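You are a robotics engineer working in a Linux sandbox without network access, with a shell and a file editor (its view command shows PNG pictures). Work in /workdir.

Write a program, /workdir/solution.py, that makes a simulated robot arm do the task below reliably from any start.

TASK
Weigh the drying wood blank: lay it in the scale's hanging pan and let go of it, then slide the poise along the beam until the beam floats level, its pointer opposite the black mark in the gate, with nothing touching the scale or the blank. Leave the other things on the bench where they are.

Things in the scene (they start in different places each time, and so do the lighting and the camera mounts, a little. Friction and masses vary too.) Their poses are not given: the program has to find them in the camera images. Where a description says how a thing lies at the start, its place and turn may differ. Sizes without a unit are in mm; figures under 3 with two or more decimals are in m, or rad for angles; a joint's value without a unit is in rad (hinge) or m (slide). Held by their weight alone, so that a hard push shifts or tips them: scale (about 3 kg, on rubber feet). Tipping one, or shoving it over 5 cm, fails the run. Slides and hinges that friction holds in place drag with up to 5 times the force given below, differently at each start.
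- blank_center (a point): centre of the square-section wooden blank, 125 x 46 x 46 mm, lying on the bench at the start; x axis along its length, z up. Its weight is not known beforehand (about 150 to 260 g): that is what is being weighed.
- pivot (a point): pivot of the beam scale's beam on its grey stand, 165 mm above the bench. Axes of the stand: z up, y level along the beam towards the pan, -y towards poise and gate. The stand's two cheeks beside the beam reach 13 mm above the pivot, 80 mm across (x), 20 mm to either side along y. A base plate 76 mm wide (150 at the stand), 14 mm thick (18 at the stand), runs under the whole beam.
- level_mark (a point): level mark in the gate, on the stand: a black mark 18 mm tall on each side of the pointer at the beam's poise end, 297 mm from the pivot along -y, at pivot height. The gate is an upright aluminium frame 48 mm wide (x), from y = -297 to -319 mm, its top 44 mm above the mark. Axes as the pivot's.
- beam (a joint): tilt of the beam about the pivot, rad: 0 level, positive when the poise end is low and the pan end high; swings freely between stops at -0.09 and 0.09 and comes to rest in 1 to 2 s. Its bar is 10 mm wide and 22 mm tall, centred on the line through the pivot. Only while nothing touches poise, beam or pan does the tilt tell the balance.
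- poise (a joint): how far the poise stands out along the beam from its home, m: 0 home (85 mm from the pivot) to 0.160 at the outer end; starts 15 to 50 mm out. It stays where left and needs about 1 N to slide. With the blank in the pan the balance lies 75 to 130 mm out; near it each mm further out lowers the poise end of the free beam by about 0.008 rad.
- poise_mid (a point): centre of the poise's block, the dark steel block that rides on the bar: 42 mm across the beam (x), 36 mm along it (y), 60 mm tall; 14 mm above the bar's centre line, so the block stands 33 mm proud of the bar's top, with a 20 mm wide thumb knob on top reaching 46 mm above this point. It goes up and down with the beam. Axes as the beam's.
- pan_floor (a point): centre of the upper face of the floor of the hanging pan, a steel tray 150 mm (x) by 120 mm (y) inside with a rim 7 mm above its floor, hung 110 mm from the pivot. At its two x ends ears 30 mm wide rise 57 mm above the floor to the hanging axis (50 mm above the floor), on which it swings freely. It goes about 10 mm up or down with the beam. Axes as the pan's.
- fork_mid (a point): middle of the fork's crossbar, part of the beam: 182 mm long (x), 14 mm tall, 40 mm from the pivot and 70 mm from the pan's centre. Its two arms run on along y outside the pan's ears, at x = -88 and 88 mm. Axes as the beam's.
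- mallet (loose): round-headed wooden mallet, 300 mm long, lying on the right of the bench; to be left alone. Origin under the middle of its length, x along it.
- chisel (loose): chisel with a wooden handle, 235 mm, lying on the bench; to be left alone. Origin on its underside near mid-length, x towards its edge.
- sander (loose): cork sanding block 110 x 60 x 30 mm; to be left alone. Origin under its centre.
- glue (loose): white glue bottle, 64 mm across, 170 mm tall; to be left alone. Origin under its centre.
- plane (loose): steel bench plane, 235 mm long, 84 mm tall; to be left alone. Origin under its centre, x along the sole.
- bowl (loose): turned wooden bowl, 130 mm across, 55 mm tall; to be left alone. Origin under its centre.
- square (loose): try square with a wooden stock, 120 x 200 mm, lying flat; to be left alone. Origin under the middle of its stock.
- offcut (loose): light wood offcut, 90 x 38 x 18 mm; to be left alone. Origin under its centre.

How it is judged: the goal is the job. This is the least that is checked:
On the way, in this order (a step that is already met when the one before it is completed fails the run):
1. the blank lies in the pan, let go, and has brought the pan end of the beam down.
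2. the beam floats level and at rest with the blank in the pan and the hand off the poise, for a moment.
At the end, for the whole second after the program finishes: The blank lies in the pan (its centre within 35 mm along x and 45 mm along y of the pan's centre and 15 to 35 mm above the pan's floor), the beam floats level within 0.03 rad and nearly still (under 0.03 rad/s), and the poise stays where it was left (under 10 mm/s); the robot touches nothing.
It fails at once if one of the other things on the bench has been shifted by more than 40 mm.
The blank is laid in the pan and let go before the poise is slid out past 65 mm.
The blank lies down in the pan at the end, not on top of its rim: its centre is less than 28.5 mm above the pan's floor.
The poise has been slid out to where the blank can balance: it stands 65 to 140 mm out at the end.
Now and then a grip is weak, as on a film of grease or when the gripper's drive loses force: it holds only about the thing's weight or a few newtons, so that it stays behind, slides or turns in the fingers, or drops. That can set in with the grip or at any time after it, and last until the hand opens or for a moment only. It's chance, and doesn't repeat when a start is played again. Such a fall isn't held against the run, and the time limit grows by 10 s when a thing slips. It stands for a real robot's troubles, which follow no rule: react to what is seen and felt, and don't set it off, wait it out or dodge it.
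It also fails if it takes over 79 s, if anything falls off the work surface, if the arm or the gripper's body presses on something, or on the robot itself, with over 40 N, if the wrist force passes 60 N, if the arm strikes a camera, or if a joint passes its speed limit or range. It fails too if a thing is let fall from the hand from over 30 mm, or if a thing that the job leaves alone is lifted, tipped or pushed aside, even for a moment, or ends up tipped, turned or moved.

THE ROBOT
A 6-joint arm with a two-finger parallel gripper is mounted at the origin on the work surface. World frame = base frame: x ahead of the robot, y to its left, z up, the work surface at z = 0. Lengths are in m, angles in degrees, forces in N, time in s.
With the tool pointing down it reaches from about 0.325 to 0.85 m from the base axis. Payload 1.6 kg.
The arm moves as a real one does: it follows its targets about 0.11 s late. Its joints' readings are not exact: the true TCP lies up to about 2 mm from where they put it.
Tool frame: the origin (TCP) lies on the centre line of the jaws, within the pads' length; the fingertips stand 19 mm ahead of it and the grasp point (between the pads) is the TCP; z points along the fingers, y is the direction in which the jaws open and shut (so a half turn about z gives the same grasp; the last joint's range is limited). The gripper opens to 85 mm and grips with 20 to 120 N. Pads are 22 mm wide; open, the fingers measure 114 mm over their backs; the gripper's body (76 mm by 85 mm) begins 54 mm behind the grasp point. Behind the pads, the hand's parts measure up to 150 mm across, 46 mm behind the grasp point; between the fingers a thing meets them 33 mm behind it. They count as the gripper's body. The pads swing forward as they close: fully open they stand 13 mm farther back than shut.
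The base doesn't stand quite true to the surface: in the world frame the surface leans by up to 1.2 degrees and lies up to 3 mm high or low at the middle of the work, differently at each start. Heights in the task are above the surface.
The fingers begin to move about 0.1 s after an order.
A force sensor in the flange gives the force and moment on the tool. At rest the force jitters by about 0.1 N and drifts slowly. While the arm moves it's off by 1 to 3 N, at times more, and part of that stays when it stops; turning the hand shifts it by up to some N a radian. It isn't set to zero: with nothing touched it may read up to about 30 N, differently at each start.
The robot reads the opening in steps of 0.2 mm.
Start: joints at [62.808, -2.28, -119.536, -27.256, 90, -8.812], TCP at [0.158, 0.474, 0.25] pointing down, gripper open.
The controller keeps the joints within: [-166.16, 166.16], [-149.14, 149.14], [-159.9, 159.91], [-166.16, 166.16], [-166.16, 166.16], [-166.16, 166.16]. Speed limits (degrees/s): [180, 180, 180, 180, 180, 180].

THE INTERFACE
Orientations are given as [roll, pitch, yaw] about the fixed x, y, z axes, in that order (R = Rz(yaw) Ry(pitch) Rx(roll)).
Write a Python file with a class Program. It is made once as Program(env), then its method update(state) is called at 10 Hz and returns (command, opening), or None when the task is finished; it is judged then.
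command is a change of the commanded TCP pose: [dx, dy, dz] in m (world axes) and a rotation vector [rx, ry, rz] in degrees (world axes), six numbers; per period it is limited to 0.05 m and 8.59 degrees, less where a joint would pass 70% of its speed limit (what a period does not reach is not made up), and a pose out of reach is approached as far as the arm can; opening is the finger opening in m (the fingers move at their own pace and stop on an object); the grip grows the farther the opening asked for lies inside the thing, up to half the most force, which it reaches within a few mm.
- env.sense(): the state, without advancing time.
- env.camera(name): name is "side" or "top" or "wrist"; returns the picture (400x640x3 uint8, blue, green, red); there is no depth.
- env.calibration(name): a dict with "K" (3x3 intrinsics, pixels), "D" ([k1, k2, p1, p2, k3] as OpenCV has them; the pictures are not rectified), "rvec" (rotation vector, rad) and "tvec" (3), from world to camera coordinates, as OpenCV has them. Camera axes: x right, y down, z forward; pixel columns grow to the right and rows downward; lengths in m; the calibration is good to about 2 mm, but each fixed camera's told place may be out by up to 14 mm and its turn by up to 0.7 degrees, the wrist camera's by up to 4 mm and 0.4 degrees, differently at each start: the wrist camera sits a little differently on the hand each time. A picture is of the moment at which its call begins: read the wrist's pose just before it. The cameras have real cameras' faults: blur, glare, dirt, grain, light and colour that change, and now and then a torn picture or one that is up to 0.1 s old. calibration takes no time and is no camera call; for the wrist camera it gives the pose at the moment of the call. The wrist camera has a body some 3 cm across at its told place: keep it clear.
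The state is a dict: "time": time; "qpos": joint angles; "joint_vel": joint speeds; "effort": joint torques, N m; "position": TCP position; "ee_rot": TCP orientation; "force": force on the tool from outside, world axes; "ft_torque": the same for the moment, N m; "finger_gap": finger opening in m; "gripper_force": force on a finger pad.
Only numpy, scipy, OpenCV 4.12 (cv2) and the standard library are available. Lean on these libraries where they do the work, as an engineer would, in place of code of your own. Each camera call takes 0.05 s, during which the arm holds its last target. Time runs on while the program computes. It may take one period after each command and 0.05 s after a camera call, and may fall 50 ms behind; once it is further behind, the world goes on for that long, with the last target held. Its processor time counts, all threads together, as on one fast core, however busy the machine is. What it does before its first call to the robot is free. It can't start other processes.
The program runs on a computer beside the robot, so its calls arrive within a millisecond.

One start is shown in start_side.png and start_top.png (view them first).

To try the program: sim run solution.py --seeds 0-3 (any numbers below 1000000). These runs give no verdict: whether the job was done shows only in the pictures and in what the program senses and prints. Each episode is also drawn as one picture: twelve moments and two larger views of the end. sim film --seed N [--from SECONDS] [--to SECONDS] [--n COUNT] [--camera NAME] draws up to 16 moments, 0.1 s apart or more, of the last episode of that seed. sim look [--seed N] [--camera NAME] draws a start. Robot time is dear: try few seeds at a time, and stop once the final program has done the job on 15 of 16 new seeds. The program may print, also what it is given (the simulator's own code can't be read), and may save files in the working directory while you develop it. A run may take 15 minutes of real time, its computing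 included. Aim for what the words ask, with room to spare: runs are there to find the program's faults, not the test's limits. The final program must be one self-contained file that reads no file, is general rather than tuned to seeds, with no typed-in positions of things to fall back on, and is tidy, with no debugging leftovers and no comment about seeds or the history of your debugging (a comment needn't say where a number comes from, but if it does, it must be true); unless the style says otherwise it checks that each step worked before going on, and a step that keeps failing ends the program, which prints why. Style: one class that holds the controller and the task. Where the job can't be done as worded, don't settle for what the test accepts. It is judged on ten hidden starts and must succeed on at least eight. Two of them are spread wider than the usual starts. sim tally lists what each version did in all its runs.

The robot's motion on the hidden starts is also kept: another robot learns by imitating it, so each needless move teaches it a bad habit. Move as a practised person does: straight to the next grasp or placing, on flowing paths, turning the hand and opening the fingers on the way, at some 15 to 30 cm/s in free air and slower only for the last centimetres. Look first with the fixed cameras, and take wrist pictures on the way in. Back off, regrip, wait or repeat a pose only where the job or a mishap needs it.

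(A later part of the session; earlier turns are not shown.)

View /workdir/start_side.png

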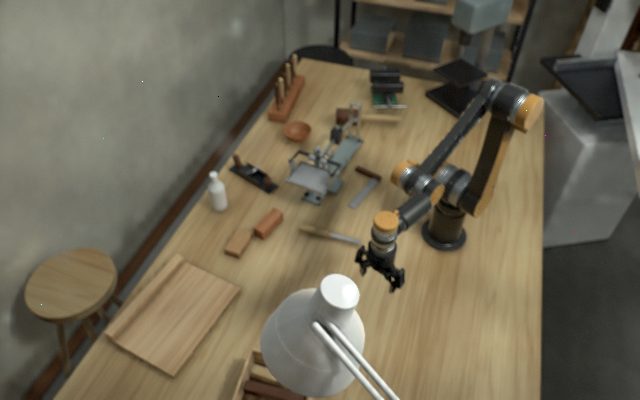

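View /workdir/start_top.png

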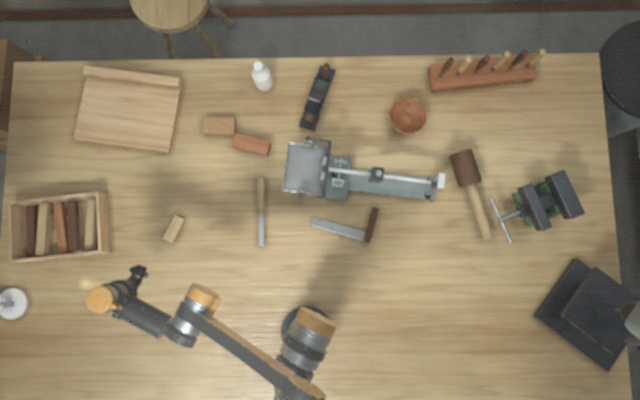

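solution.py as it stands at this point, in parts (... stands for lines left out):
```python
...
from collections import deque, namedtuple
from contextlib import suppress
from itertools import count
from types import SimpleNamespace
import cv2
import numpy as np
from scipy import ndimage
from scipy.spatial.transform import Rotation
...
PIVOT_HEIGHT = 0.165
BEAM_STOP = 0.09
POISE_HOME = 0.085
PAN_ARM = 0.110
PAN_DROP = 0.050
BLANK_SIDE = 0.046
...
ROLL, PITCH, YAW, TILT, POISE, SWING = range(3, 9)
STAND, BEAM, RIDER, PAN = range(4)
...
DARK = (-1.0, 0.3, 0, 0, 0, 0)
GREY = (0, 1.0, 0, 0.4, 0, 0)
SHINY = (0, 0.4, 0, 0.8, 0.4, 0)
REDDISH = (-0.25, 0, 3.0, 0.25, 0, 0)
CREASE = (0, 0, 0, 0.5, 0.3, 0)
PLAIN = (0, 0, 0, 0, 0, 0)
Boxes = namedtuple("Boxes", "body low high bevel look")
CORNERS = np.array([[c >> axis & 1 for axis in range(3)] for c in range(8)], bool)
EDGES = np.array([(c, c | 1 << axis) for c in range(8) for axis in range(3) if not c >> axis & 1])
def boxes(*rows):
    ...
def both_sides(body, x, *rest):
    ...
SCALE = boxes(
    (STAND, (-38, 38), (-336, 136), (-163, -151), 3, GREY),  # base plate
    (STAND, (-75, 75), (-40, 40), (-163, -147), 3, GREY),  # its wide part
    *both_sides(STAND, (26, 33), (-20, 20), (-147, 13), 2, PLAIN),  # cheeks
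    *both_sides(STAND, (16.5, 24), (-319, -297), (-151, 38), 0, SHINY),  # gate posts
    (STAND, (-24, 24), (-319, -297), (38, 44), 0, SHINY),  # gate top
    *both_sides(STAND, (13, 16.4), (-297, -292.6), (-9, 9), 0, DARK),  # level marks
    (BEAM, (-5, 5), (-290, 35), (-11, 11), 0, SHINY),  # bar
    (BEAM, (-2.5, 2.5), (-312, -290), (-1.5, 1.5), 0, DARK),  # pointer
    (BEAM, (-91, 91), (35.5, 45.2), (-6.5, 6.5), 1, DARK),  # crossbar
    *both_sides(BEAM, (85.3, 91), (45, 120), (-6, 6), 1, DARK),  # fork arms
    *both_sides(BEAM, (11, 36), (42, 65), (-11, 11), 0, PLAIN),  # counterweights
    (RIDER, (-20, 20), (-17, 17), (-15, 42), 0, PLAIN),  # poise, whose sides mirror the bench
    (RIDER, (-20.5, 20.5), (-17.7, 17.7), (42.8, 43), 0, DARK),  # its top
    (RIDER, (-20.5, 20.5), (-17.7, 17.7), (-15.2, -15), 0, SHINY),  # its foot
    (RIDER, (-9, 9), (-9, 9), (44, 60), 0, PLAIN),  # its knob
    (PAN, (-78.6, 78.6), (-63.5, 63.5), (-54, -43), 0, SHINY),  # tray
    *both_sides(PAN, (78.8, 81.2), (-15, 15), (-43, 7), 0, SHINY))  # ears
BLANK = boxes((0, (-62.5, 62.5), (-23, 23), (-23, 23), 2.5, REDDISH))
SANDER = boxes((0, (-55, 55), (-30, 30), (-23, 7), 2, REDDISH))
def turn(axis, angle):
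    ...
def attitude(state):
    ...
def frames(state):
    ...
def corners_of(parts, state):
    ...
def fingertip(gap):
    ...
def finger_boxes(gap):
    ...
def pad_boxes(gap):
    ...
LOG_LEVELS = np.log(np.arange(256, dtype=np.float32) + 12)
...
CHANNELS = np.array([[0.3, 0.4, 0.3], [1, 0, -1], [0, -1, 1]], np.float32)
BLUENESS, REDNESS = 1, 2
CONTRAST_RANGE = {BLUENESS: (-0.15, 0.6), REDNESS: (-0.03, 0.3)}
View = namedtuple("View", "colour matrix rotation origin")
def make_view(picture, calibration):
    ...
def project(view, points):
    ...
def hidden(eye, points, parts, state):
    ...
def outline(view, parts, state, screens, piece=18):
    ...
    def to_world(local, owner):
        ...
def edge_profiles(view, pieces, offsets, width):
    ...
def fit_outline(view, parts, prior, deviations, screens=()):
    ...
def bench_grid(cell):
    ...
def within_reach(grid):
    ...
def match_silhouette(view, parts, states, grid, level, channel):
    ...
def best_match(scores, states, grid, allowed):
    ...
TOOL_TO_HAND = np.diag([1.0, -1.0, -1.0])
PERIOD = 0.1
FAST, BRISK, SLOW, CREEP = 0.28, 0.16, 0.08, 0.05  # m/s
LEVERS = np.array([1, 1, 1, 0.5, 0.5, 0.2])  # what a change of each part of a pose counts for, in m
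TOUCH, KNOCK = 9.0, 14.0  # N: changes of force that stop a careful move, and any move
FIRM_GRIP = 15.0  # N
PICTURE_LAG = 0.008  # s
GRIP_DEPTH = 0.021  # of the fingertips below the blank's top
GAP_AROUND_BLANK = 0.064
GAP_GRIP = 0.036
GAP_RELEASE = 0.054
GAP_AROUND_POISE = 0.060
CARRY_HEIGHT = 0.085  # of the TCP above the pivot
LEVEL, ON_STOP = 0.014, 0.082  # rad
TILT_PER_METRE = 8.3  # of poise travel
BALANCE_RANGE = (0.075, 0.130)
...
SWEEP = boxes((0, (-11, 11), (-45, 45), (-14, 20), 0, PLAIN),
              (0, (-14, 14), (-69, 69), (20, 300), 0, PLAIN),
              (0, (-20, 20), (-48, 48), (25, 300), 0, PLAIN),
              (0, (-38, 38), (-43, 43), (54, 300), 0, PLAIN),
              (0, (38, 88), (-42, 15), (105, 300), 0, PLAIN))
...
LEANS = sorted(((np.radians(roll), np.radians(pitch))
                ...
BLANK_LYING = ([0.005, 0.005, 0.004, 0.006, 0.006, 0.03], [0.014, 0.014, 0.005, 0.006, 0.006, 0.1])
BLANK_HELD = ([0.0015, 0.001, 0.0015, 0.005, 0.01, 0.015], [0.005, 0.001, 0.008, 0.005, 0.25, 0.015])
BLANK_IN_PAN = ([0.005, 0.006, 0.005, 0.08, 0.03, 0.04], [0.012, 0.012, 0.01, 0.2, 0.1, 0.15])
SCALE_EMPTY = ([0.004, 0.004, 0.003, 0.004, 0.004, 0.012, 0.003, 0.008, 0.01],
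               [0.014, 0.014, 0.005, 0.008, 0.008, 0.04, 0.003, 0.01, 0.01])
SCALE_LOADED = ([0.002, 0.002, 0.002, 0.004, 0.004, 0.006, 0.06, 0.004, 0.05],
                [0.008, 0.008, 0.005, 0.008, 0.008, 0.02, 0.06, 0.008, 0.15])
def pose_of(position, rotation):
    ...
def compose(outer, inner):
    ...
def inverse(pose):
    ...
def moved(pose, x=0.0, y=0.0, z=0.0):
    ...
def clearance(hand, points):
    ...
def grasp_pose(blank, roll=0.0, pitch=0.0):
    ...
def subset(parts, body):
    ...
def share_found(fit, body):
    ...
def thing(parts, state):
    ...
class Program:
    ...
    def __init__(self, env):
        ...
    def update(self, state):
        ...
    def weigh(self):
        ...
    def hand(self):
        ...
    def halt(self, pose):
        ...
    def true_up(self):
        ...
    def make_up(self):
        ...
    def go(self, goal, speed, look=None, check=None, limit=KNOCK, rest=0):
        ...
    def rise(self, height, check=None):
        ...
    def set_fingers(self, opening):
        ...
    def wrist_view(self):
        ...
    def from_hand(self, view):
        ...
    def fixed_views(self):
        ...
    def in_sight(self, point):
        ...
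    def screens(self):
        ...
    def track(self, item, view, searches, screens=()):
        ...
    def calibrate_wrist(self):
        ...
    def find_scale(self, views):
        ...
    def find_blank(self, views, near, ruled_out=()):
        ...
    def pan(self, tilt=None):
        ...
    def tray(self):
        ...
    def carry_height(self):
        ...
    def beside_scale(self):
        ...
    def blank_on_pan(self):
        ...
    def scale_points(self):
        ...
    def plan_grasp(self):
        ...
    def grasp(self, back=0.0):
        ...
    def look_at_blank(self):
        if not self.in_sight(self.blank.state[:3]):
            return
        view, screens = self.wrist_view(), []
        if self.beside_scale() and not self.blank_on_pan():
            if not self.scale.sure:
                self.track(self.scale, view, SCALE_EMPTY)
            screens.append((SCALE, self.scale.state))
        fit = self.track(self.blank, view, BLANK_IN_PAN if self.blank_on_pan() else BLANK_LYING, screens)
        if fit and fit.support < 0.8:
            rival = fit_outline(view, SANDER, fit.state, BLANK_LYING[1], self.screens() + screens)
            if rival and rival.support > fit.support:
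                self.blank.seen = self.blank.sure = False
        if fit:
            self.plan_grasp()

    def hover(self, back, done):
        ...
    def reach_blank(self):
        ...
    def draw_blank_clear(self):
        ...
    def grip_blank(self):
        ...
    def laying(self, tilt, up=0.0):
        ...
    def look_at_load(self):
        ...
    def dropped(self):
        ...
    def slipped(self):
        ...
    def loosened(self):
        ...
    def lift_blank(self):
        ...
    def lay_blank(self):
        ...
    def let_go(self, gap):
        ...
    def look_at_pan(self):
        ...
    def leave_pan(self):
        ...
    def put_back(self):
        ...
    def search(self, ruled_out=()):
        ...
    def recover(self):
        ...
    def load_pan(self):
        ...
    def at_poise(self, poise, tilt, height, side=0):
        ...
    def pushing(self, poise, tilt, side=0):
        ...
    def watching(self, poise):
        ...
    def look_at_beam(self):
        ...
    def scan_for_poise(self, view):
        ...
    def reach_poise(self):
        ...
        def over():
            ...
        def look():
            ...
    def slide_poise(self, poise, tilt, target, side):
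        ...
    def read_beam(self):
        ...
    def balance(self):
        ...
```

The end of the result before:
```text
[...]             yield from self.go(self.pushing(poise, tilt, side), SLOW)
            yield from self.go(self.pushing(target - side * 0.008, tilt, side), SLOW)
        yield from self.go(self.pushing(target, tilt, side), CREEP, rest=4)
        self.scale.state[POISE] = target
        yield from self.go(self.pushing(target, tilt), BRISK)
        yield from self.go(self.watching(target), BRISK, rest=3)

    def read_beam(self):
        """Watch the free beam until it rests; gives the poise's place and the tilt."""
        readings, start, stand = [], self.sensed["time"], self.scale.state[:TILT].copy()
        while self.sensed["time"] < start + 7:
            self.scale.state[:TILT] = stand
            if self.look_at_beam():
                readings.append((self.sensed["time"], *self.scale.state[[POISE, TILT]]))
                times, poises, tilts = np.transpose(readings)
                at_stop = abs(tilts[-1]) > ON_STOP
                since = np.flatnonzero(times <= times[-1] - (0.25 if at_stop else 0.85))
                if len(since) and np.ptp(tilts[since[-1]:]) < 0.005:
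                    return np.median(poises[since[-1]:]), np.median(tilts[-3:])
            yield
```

```bash
cd /workdir && sed -n 1000,1040p solution.py; cat dev/ed.py; cat dev/lean-30.py; cat dev/inj5.py; cat dev/rec.py; sim tally | tail -40
```

```text
            yield
        raise InterruptedError("the beam can't be seen to come to rest")

    def balance(self):
        """Halve the range while the beam stays on a stop; once it floats, its tilt tells what is left."""
        poise, tilt = yield from self.reach_poise()
        low, high = BALANCE_RANGE
        target = (low + high) / 2
        shortfall = {1: 0.0005, -1: 0.0005}  # by which pushes outwards and inwards fall short
        for push in range(10):
            side = 1 if target > poise else -1
            try:
                yield from self.slide_poise(poise, tilt, target + side * shortfall[side], side)
                poise, tilt = yield from self.read_beam()
            except InterruptedError as reason:
                print("Mishap:", reason)
                yield from self.rise(self.carry_height() + 0.02)
                poise, tilt = yield from self.reach_poise()
                continue
            print(f"Poise {1000 * poise:.1f} mm out, beam tilt {tilt:+.3f} rad.")
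            if abs(tilt) < LEVEL:
                return
            self.true_up()
            if push:
                shortfall[side] += np.clip(0.7 * side * (target - poise), -0.002, 0.002)
            target = poise - tilt / TILT_PER_METRE
            if abs(tilt) > ON_STOP:
                low, high = (target, max(high, target)) if tilt < 0 else (min(low, target), target)
                target = (low + high) / 2
            target = np.clip(target, 0.067, 0.138)
        raise RuntimeError("the beam won't float level")
class Ed:
    def __init__(s,f='/workdir/solution.py'): s.f=f;s.t=open(f).read()
    def rep(s,a,b):
        assert s.t.count(a)==1,(s.t.count(a),a);s.t=s.t.replace(a,b)
    def span(s,a,b,new):
        assert s.t.count(a)==1,a
        i=s.t.index(a);j=s.t.index(b,i) if b else len(s.t);s.t=s.t[:i]+new+s.t[j:]
    def save(s): open(s.f,'w').write(s.t)
import sys;sys.path.insert(0,'/workdir/dev')
import rec,numpy as np
rec.S.LEANS=[(0.,np.radians(-30))]
class Program(rec.Program): pass
import sys;sys.path.insert(0,'/workdir/dev')
import rec,numpy as np
class Program(rec.Program):
    n=0
    def update(s,st):
        r=super().update(st);w=s.where();z=st['position'][2]
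        if r is not None and s.held is not None and (0<s.n<2 or (s.n==0 and ('lay' in w and np.linalg.norm(st['position'][:2]-s.pan()[:2])<.085))):
            if s.n==0: print('inject',st['time'],st['position'])
            s.n+=1;return r[0],.048
        return r
import sys,os,pickle,time,numpy as np
sys.dont_write_bytecode=True
sys.path.insert(0,'/workdir')
import solution as S
np.set_printoptions(suppress=True,linewidth=200)
class Env:
    def __init__(s,env,put): s.e=env;s.put=put;s.last={}
    def sense(s): return s.e.sense()
    def calibration(s,n): return s.e.calibration(n)
    def camera(s,n):
        st=s.e.sense();c=s.e.calibration(n);im=s.e.camera(n);s.put(('pic',n,st,c,im));return im
class Program(S.Program):
    def __init__(s,env):
        s.name='/workdir/data/r%d_%d.pkl'%(time.time(),os.getpid());s.f=open(s.name,'wb');print(s.name)
        def put(x): pickle.dump(x,s.f);s.f.flush()
        s.put=put;fo=S.fit_outline
        def fit(view,parts,prior,cov,screens=()):
            r=fo(view,parts,prior,cov,screens)
            put(('fit',s.sensed['time'],s.where(),view._replace(colour=None)._asdict(),parts._asdict(),prior.copy(),cov,[(b._asdict(),q.copy()) for b,q in screens],r));return r
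        S.fit_outline=fit
        super().__init__(Env(env,put))
    def where(s):
        g=s.steps;n=[]
        if g.gi_running:
            f=sys._getframe(2)
            while f and f.f_code.co_name!='update': n.insert(0,f.f_code.co_name);f=f.f_back
        else:
            while g is not None and hasattr(g,'gi_code'): n.append(g.gi_code.co_name);g=g.gi_yieldfrom
        return '.'.join(x for x in n[1:] if x not in('track','load_pan'))
    def update(s,st):
        t=time.process_time();r=super().update(st)
        s.put(('tick',st,s.sent.copy(),s.opening,s.where(),time.process_time()-t,s.lean))
        if r is None: print('end',round(st['time'],1))
        return r
version 1, dev/grab.py: 2 runs, on seeds 0-1; peak wrist force 0 N, highest fall 0 mm, largest shift of a thing to be left alone 0 mm
version 2, dev/survey.py: 1 runs, on seeds 0; peak wrist force 3 N, highest fall 0 mm, largest shift of a thing to be left alone 0 mm
version 3, dev/grab.py: 24 runs, on seeds 2-25; peak wrist force 0 N, highest fall 0 mm, largest shift of a thing to be left alone 0 mm
version 4, dev/rec.py: 17 runs, on seeds 0-8,20-23; peak wrist force 61 N, highest fall 1 mm, largest shift of a thing to be left alone 79 mm
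version 5, dev/inj1.py: 1 runs, on seeds 9; peak wrist force 6 N, highest fall 0 mm, largest shift of a thing to be left alone 0 mm
version 6, dev/inj3.py: 1 runs, on seeds 11; peak wrist force 15 N, highest fall 21 mm, largest shift of a thing to be left alone 0 mm
version 7, dev/inj2.py: 1 runs, on seeds 10; peak wrist force 5 N, highest fall 152 mm, largest shift of a thing to be left alone 0 mm
version 8, dev/lean-30.py: 1 runs, on seeds 4; peak wrist force 9 N, highest fall 2 mm, largest shift of a thing to be left alone 0 mm
version 9, dev/lean30.py: 1 runs, on seeds 12; peak wrist force 8 N, highest fall 1 mm, largest shift of a thing to be left alone 0 mm
version 10, dev/wrong.py: 1 runs, on seeds 13; peak wrist force 5 N, highest fall 1 mm, largest shift of a thing to be left alone 0 mm
version 11, dev/inj5.py: 1 runs, on seeds 15; peak wrist force 47 N, highest fall 40 mm, largest shift of a thing to be left alone 0 mm
version 12, dev/inj4.py: 1 runs, on seeds 14; peak wrist force 5 N, highest fall 50 mm, largest shift of a thing to be left alone 0 mm
The program as it stands hasn't run.
```

```bash
cd /workdir && export OMP_NUM_THREADS=1 OPENBLAS_NUM_THREADS=1 && python3 - <<'E'
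import sys;sys.path.insert(0,'dev')
from ed import Ed
e=Ed()
e.rep("rival.support > fit.support:","rival.support > fit.support + 0.18:")
e.save()
E
sim run dev/lean-30.py --seeds 4; sim run dev/inj5.py --seeds 15
```

```text
seed 4: ran (22.63 s, 0.68 s of it while the program computed)
  peaks (forces smoothed over 0.04 s; joint_speed as a share of its limit): {'wrist_N': 6.07, 'joint_speed': 0.53}
  printed:
    /workdir/data/r1799219352_29394.pkl
    Poise 100.8 mm out, beam tilt +0.090 rad.
    Poise 80.5 mm out, beam tilt -0.038 rad.
    Poise 84.6 mm out, beam tilt -0.005 rad.
    end 21.3
seed 4 drawn, picture: /workdir/pics/film_53_4.png
1 run
seed 15: ran (22.1 s, 1.0 s of it while the program computed)
  peaks (forces smoothed over 0.04 s; joint_speed as a share of its limit): {'wrist_N': 4.68, 'joint_speed': 0.36}
  printed:
    /workdir/data/r1799219387_32493.pkl
    inject 6.8917 [0.57717446 0.12738287 0.24769968]
    Mishap: the blank is out of the fingers
    Poise 101.4 mm out, beam tilt -0.093 rad.
    Poise 120.8 mm out, beam tilt +0.028 rad.
    Poise 118.3 mm out, beam tilt +0.005 rad.
    end 20.8
seed 15 drawn, picture: /workdir/pics/film_54_15.png
1 run
```

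View /workdir/pics/film_54_15.png

View /workdir/pics/film_53_4.png

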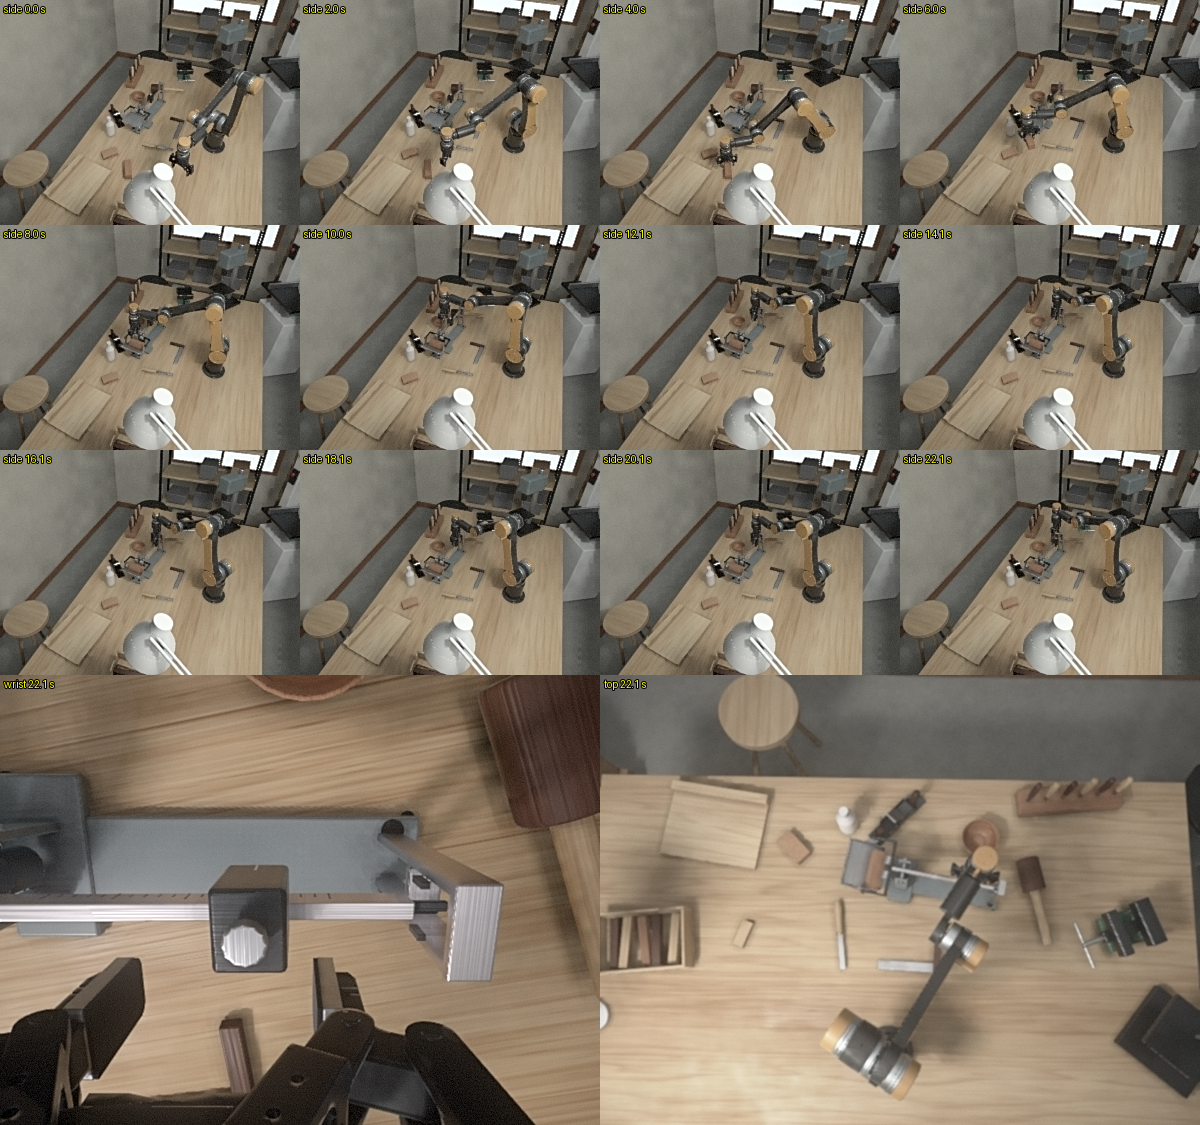

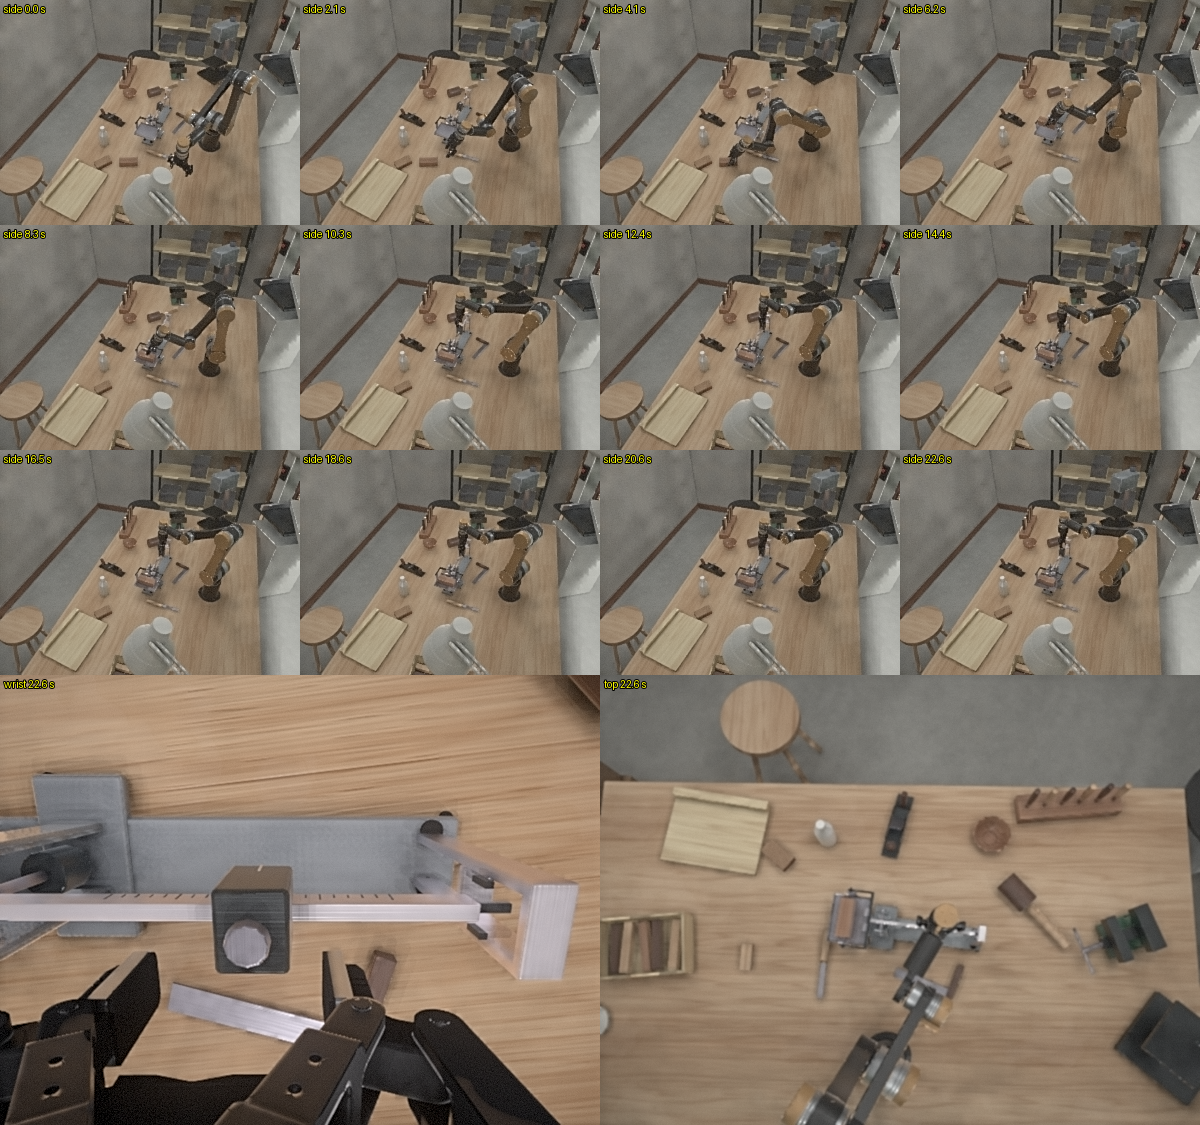

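```bash
cd /workdir && python3 - <<'E'
import ast,re,collections
t=open('solution.py').read()
tree=ast.parse(t)
names=collections.Counter(re.findall(r'[A-Za-z_]\w*',t))
print('once:',[n for n in {x.id for x in ast.walk(tree) if isinstance(x,ast.Name) and isinstance(x.ctx,ast.Store)}|{x.name for x in ast.walk(tree) if isinstance(x,ast.FunctionDef)}|{a.name for x in ast.walk(tree) if isinstance(x,(ast.Import,ast.ImportFrom)) for a in x.names} if names[n]==1])
print([(i+1,len(l)) for i,l in enumerate(t.splitlines()) if len(l)>116])
print(re.findall(r'.*(?:seed|debug|TODO|open\().*',t))
E
sim run solution.py --seeds 100-103
```

```text
once: ['update', 'numpy', '__init__']
[(177, 117), (777, 118)]
[]
seed 100: ran (21.88 s, 0.68 s of it while the program computed)
  peaks (forces smoothed over 0.04 s; joint_speed as a share of its limit): {'wrist_N': 5.57, 'joint_speed': 0.35}
  printed:
    Poise 101.8 mm out, beam tilt -0.089 rad.
    Poise 121.3 mm out, beam tilt -0.064 rad.
    Poise 128.9 mm out, beam tilt -0.002 rad.
seed 101: ran (21.77 s, 0.67 s of it while the program computed)
  peaks (forces smoothed over 0.04 s; joint_speed as a share of its limit): {'wrist_N': 5.85, 'joint_speed': 0.25}
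  printed:
    Poise 99.9 mm out, beam tilt +0.088 rad.
    Poise 82.3 mm out, beam tilt -0.026 rad.
    Poise 85.0 mm out, beam tilt -0.001 rad.
seed 102: ran (19.77 s, 0.62 s of it while the program computed)
  peaks (forces smoothed over 0.04 s; joint_speed as a share of its limit): {'wrist_N': 5.83, 'joint_speed': 0.34}
  printed:
    Poise 100.7 mm out, beam tilt -0.040 rad.
    Poise 105.3 mm out, beam tilt +0.005 rad.
seed 103: ran (16.52 s, 0.62 s of it while the program computed)
  peaks (forces smoothed over 0.04 s; joint_speed as a share of its limit): {'wrist_N': 4.83, 'joint_speed': 0.33}
  printed:
    Poise 100.5 mm out, beam tilt -0.001 rad.
seed 100 drawn, picture: /workdir/pics/film_58_100.png
seed 101 drawn, picture: /workdir/pics/film_58_101.png
seed 102 drawn, picture: /workdir/pics/film_58_102.png
seed 103 drawn, picture: /workdir/pics/film_58_103.png
4 run
```

View /workdir/pics/film_58_100.png

```bash
cd /workdir && sim run solution.py --seeds 104-107
```

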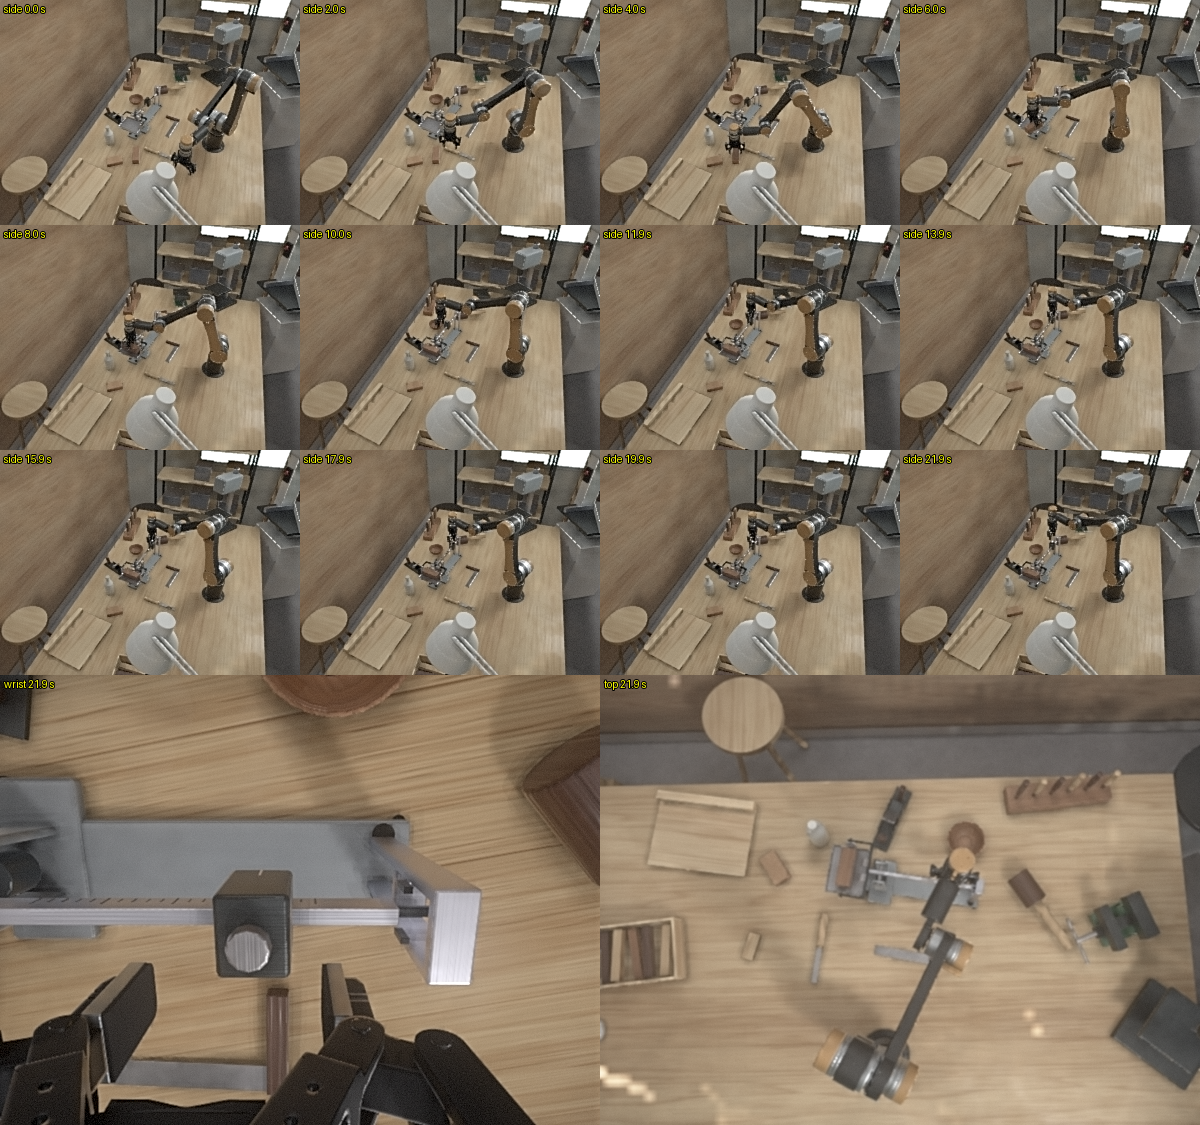

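```text
seed 104: ran (22.48 s, 0.73 s of it while the program computed)
  peaks (forces smoothed over 0.04 s; joint_speed as a share of its limit): {'wrist_N': 4.83, 'joint_speed': 0.35}
  printed:
    Poise 100.9 mm out, beam tilt +0.091 rad.
    Poise 82.6 mm out, beam tilt +0.044 rad.
    Poise 77.4 mm out, beam tilt +0.002 rad.
seed 105: ran (19.67 s, 0.67 s of it while the program computed)
  peaks (forces smoothed over 0.04 s; joint_speed as a share of its limit): {'wrist_N': 4.95, 'joint_speed': 0.28}
  printed:
    Poise 100.5 mm out, beam tilt -0.037 rad.
    Poise 103.0 mm out, beam tilt -0.009 rad.
seed 106: ran (19.22 s, 0.72 s of it while the program computed)
  peaks (forces smoothed over 0.04 s; joint_speed as a share of its limit): {'wrist_N': 5.84, 'joint_speed': 0.23}
  printed:
    Poise 102.7 mm out, beam tilt -0.070 rad.
    Poise 110.2 mm out, beam tilt +0.001 rad.
seed 107: ran (23.02 s, 0.82 s of it while the program computed)
  peaks (forces smoothed over 0.04 s; joint_speed as a share of its limit): {'wrist_N': 4.58, 'joint_speed': 0.23}
  printed:
    Poise 100.7 mm out, beam tilt +0.089 rad.
    Poise 81.6 mm out, beam tilt -0.043 rad.
    Poise 86.1 mm out, beam tilt -0.004 rad.
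seed 104 drawn, picture: /workdir/pics/film_62_104.png
seed 105 drawn, picture: /workdir/pics/film_62_105.png
seed 106 drawn, picture: /workdir/pics/film_62_106.png
seed 107 drawn, picture: /workdir/pics/film_62_107.png
4 run
```

```bash
cd /workdir && sim run solution.py --seeds 108-111
```

```text
seed 108: ran (20.4 s, 0.7 s of it while the program computed)
  peaks (forces smoothed over 0.04 s; joint_speed as a share of its limit): {'wrist_N': 5.69, 'joint_speed': 0.26}
  printed:
    Poise 99.1 mm out, beam tilt -0.040 rad.
    Poise 103.3 mm out, beam tilt +0.001 rad.
seed 109: ran (21.57 s, 0.72 s of it while the program computed)
  peaks (forces smoothed over 0.04 s; joint_speed as a share of its limit): {'wrist_N': 5.78, 'joint_speed': 0.32}
  printed:
    Poise 100.0 mm out, beam tilt -0.091 rad.
    Poise 121.0 mm out, beam tilt -0.058 rad.
    Poise 127.9 mm out, beam tilt -0.002 rad.
seed 110: ran (19.92 s, 0.68 s of it while the program computed)
  peaks (forces smoothed over 0.04 s; joint_speed as a share of its limit): {'wrist_N': 6.63, 'joint_speed': 0.24}
  printed:
    Poise 98.8 mm out, beam tilt -0.045 rad.
    Poise 103.6 mm out, beam tilt +0.002 rad.
seed 111: ran (21.12 s, 0.47 s of it while the program computed)
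  peaks (forces smoothed over 0.04 s; joint_speed as a share of its limit): {'wrist_N': 4.39, 'joint_speed': 0.26}
  printed:
    Poise 100.3 mm out, beam tilt +0.068 rad.
    Poise 91.3 mm out, beam tilt -0.001 rad.
seed 108 drawn, picture: /workdir/pics/film_66_108.png
seed 109 drawn, picture: /workdir/pics/film_66_109.png
seed 110 drawn, picture: /workdir/pics/film_66_110.png
seed 111 drawn, picture: /workdir/pics/film_66_111.png
4 run
```

```bash
cd /workdir && sim run solution.py --seeds 112-115
```

```text
seed 112: ran (23.13 s, 0.78 s of it while the program computed)
  peaks (forces smoothed over 0.04 s; joint_speed as a share of its limit): {'wrist_N': 4.32, 'joint_speed': 0.38}
  printed:
    Poise 99.4 mm out, beam tilt +0.090 rad.
    Poise 80.4 mm out, beam tilt +0.041 rad.
    Poise 76.3 mm out, beam tilt +0.005 rad.
seed 113: ran (16.72 s, 0.68 s of it while the program computed)
  peaks (forces smoothed over 0.04 s; joint_speed as a share of its limit): {'wrist_N': 4.04, 'joint_speed': 0.4}
  printed:
    Poise 101.3 mm out, beam tilt +0.000 rad.
seed 114: ran (19.0 s, 0.65 s of it while the program computed)
  peaks (forces smoothed over 0.04 s; joint_speed as a share of its limit): {'wrist_N': 6.14, 'joint_speed': 0.36}
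  printed:
    Poise 98.5 mm out, beam tilt +0.089 rad.
    Poise 80.9 mm out, beam tilt -0.012 rad.
seed 115: ran (19.48 s, 0.68 s of it while the program computed)
  peaks (forces smoothed over 0.04 s; joint_speed as a share of its limit): {'wrist_N': 5.41, 'joint_speed': 0.33}
  printed:
    Poise 100.5 mm out, beam tilt +0.090 rad.
    Poise 80.9 mm out, beam tilt -0.007 rad.
seed 112 drawn, picture: /workdir/pics/film_70_112.png
seed 113 drawn, picture: /workdir/pics/film_70_113.png
seed 114 drawn, picture: /workdir/pics/film_70_114.png
seed 115 drawn, picture: /workdir/pics/film_70_115.png
4 run
```

```bash
cd /workdir && python3 - <<'E'
import cv2,glob,numpy as np
W=[];T=[]
for s in range(100,116):
    im=cv2.imread(sorted(glob.glob(f'pics/film_*_{s}.png'))[-1])
    w=im[675:,:600][90:340,180:600].copy();t=cv2.resize(im[675:,600:][90:290,130:466],(420,250),interpolation=cv2.INTER_CUBIC)
    for a,L in((w,W),(t,T)):
        cv2.putText(a,str(s),(5,20),0,.7,(0,255,255),2);L.append(a)
for n,L in(('endw',W),('endt',T)):
    cv2.imwrite(f'pics/{n}.png',np.vstack([np.hstack(L[i:i+4]) for i in range(0,16,4)]))
E
sim tally | tail -5
```

View /workdir/pics/endw.png

View /workdir/pics/endt.png

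```text
version 9, dev/lean30.py: 1 runs, on seeds 12; peak wrist force 8 N, highest fall 1 mm, largest shift of a thing to be left alone 0 mm
version 10, dev/wrong.py: 1 runs, on seeds 13; peak wrist force 5 N, highest fall 1 mm, largest shift of a thing to be left alone 0 mm
version 11, dev/inj5.py: 2 runs, on seeds 15; peak wrist force 47 N, highest fall 45 mm, largest shift of a thing to be left alone 0 mm
version 12, dev/inj4.py: 1 runs, on seeds 14; peak wrist force 5 N, highest fall 50 mm, largest shift of a thing to be left alone 0 mm
version 13, solution.py as it stands: 16 runs, on seeds 100-115; peak wrist force 7 N, highest fall 1 mm, largest shift of a thing to be left alone 0 mm
```

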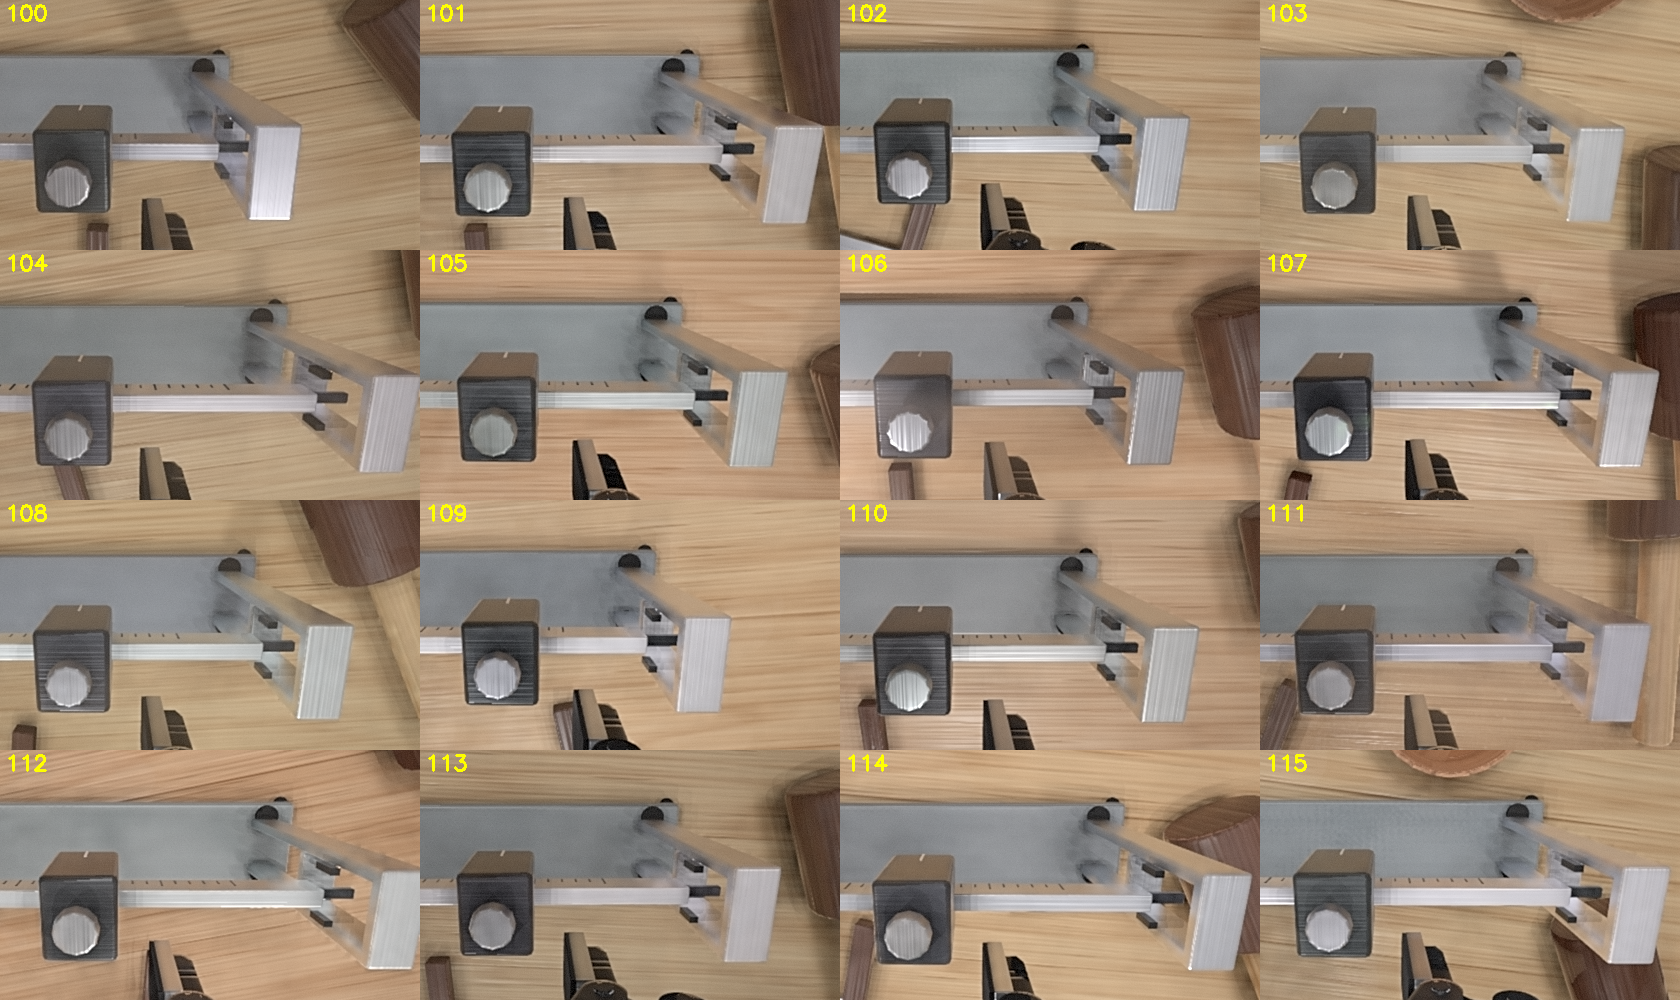

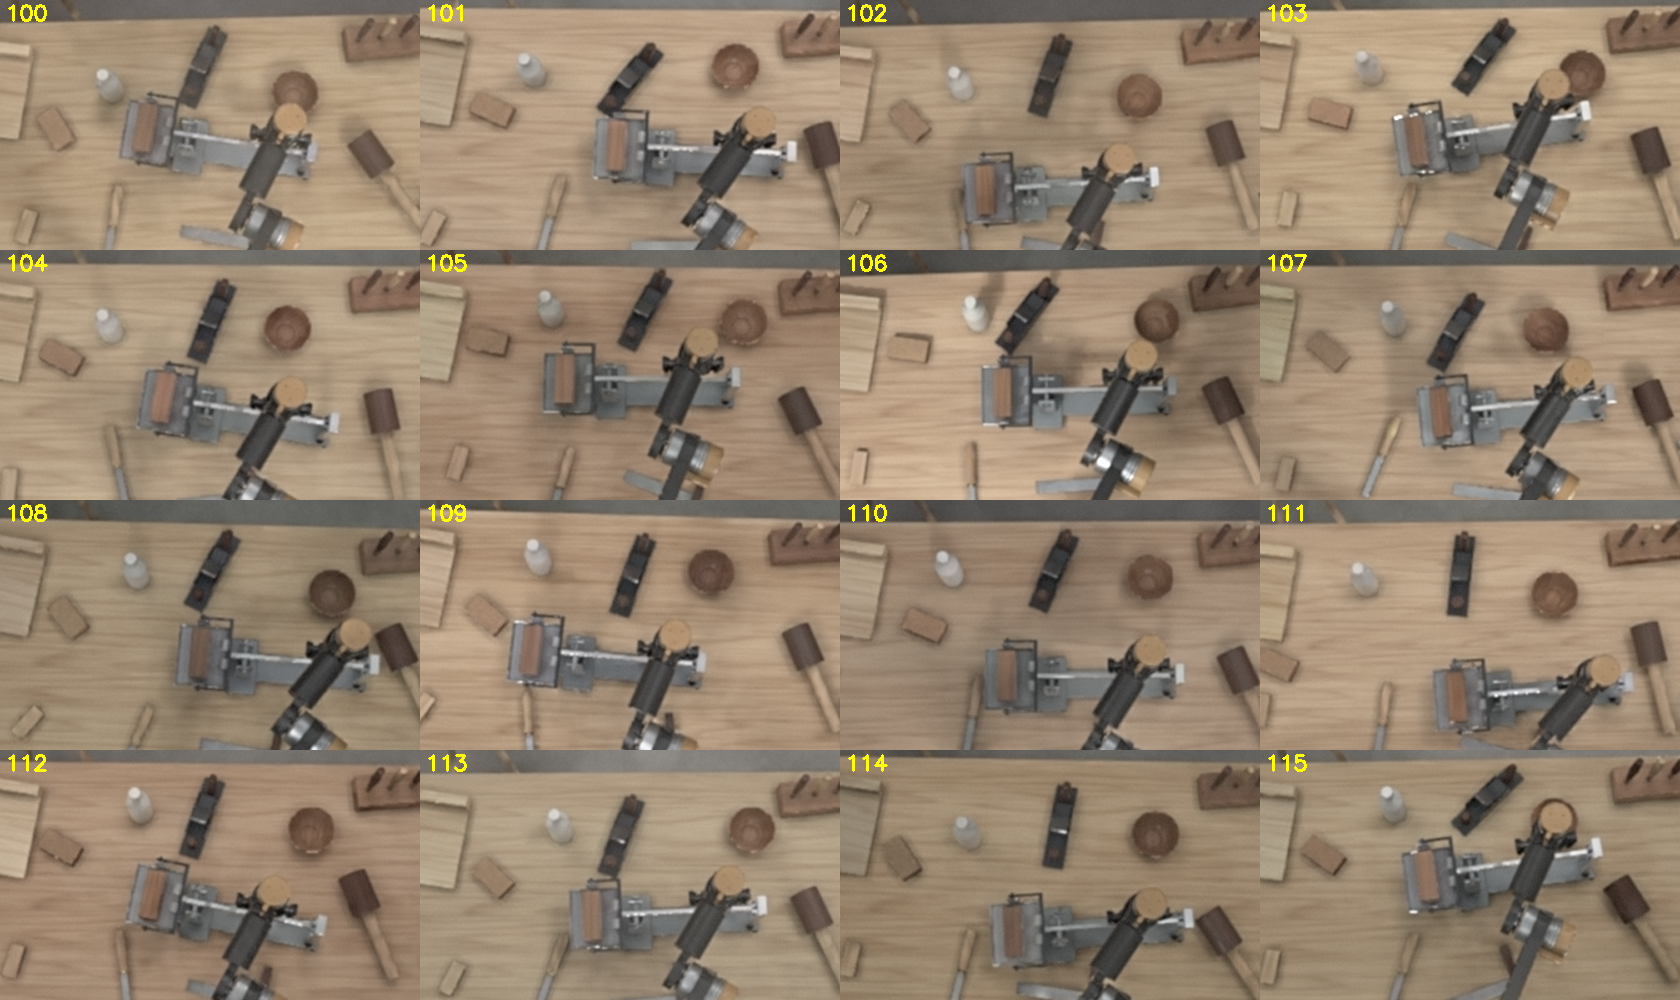

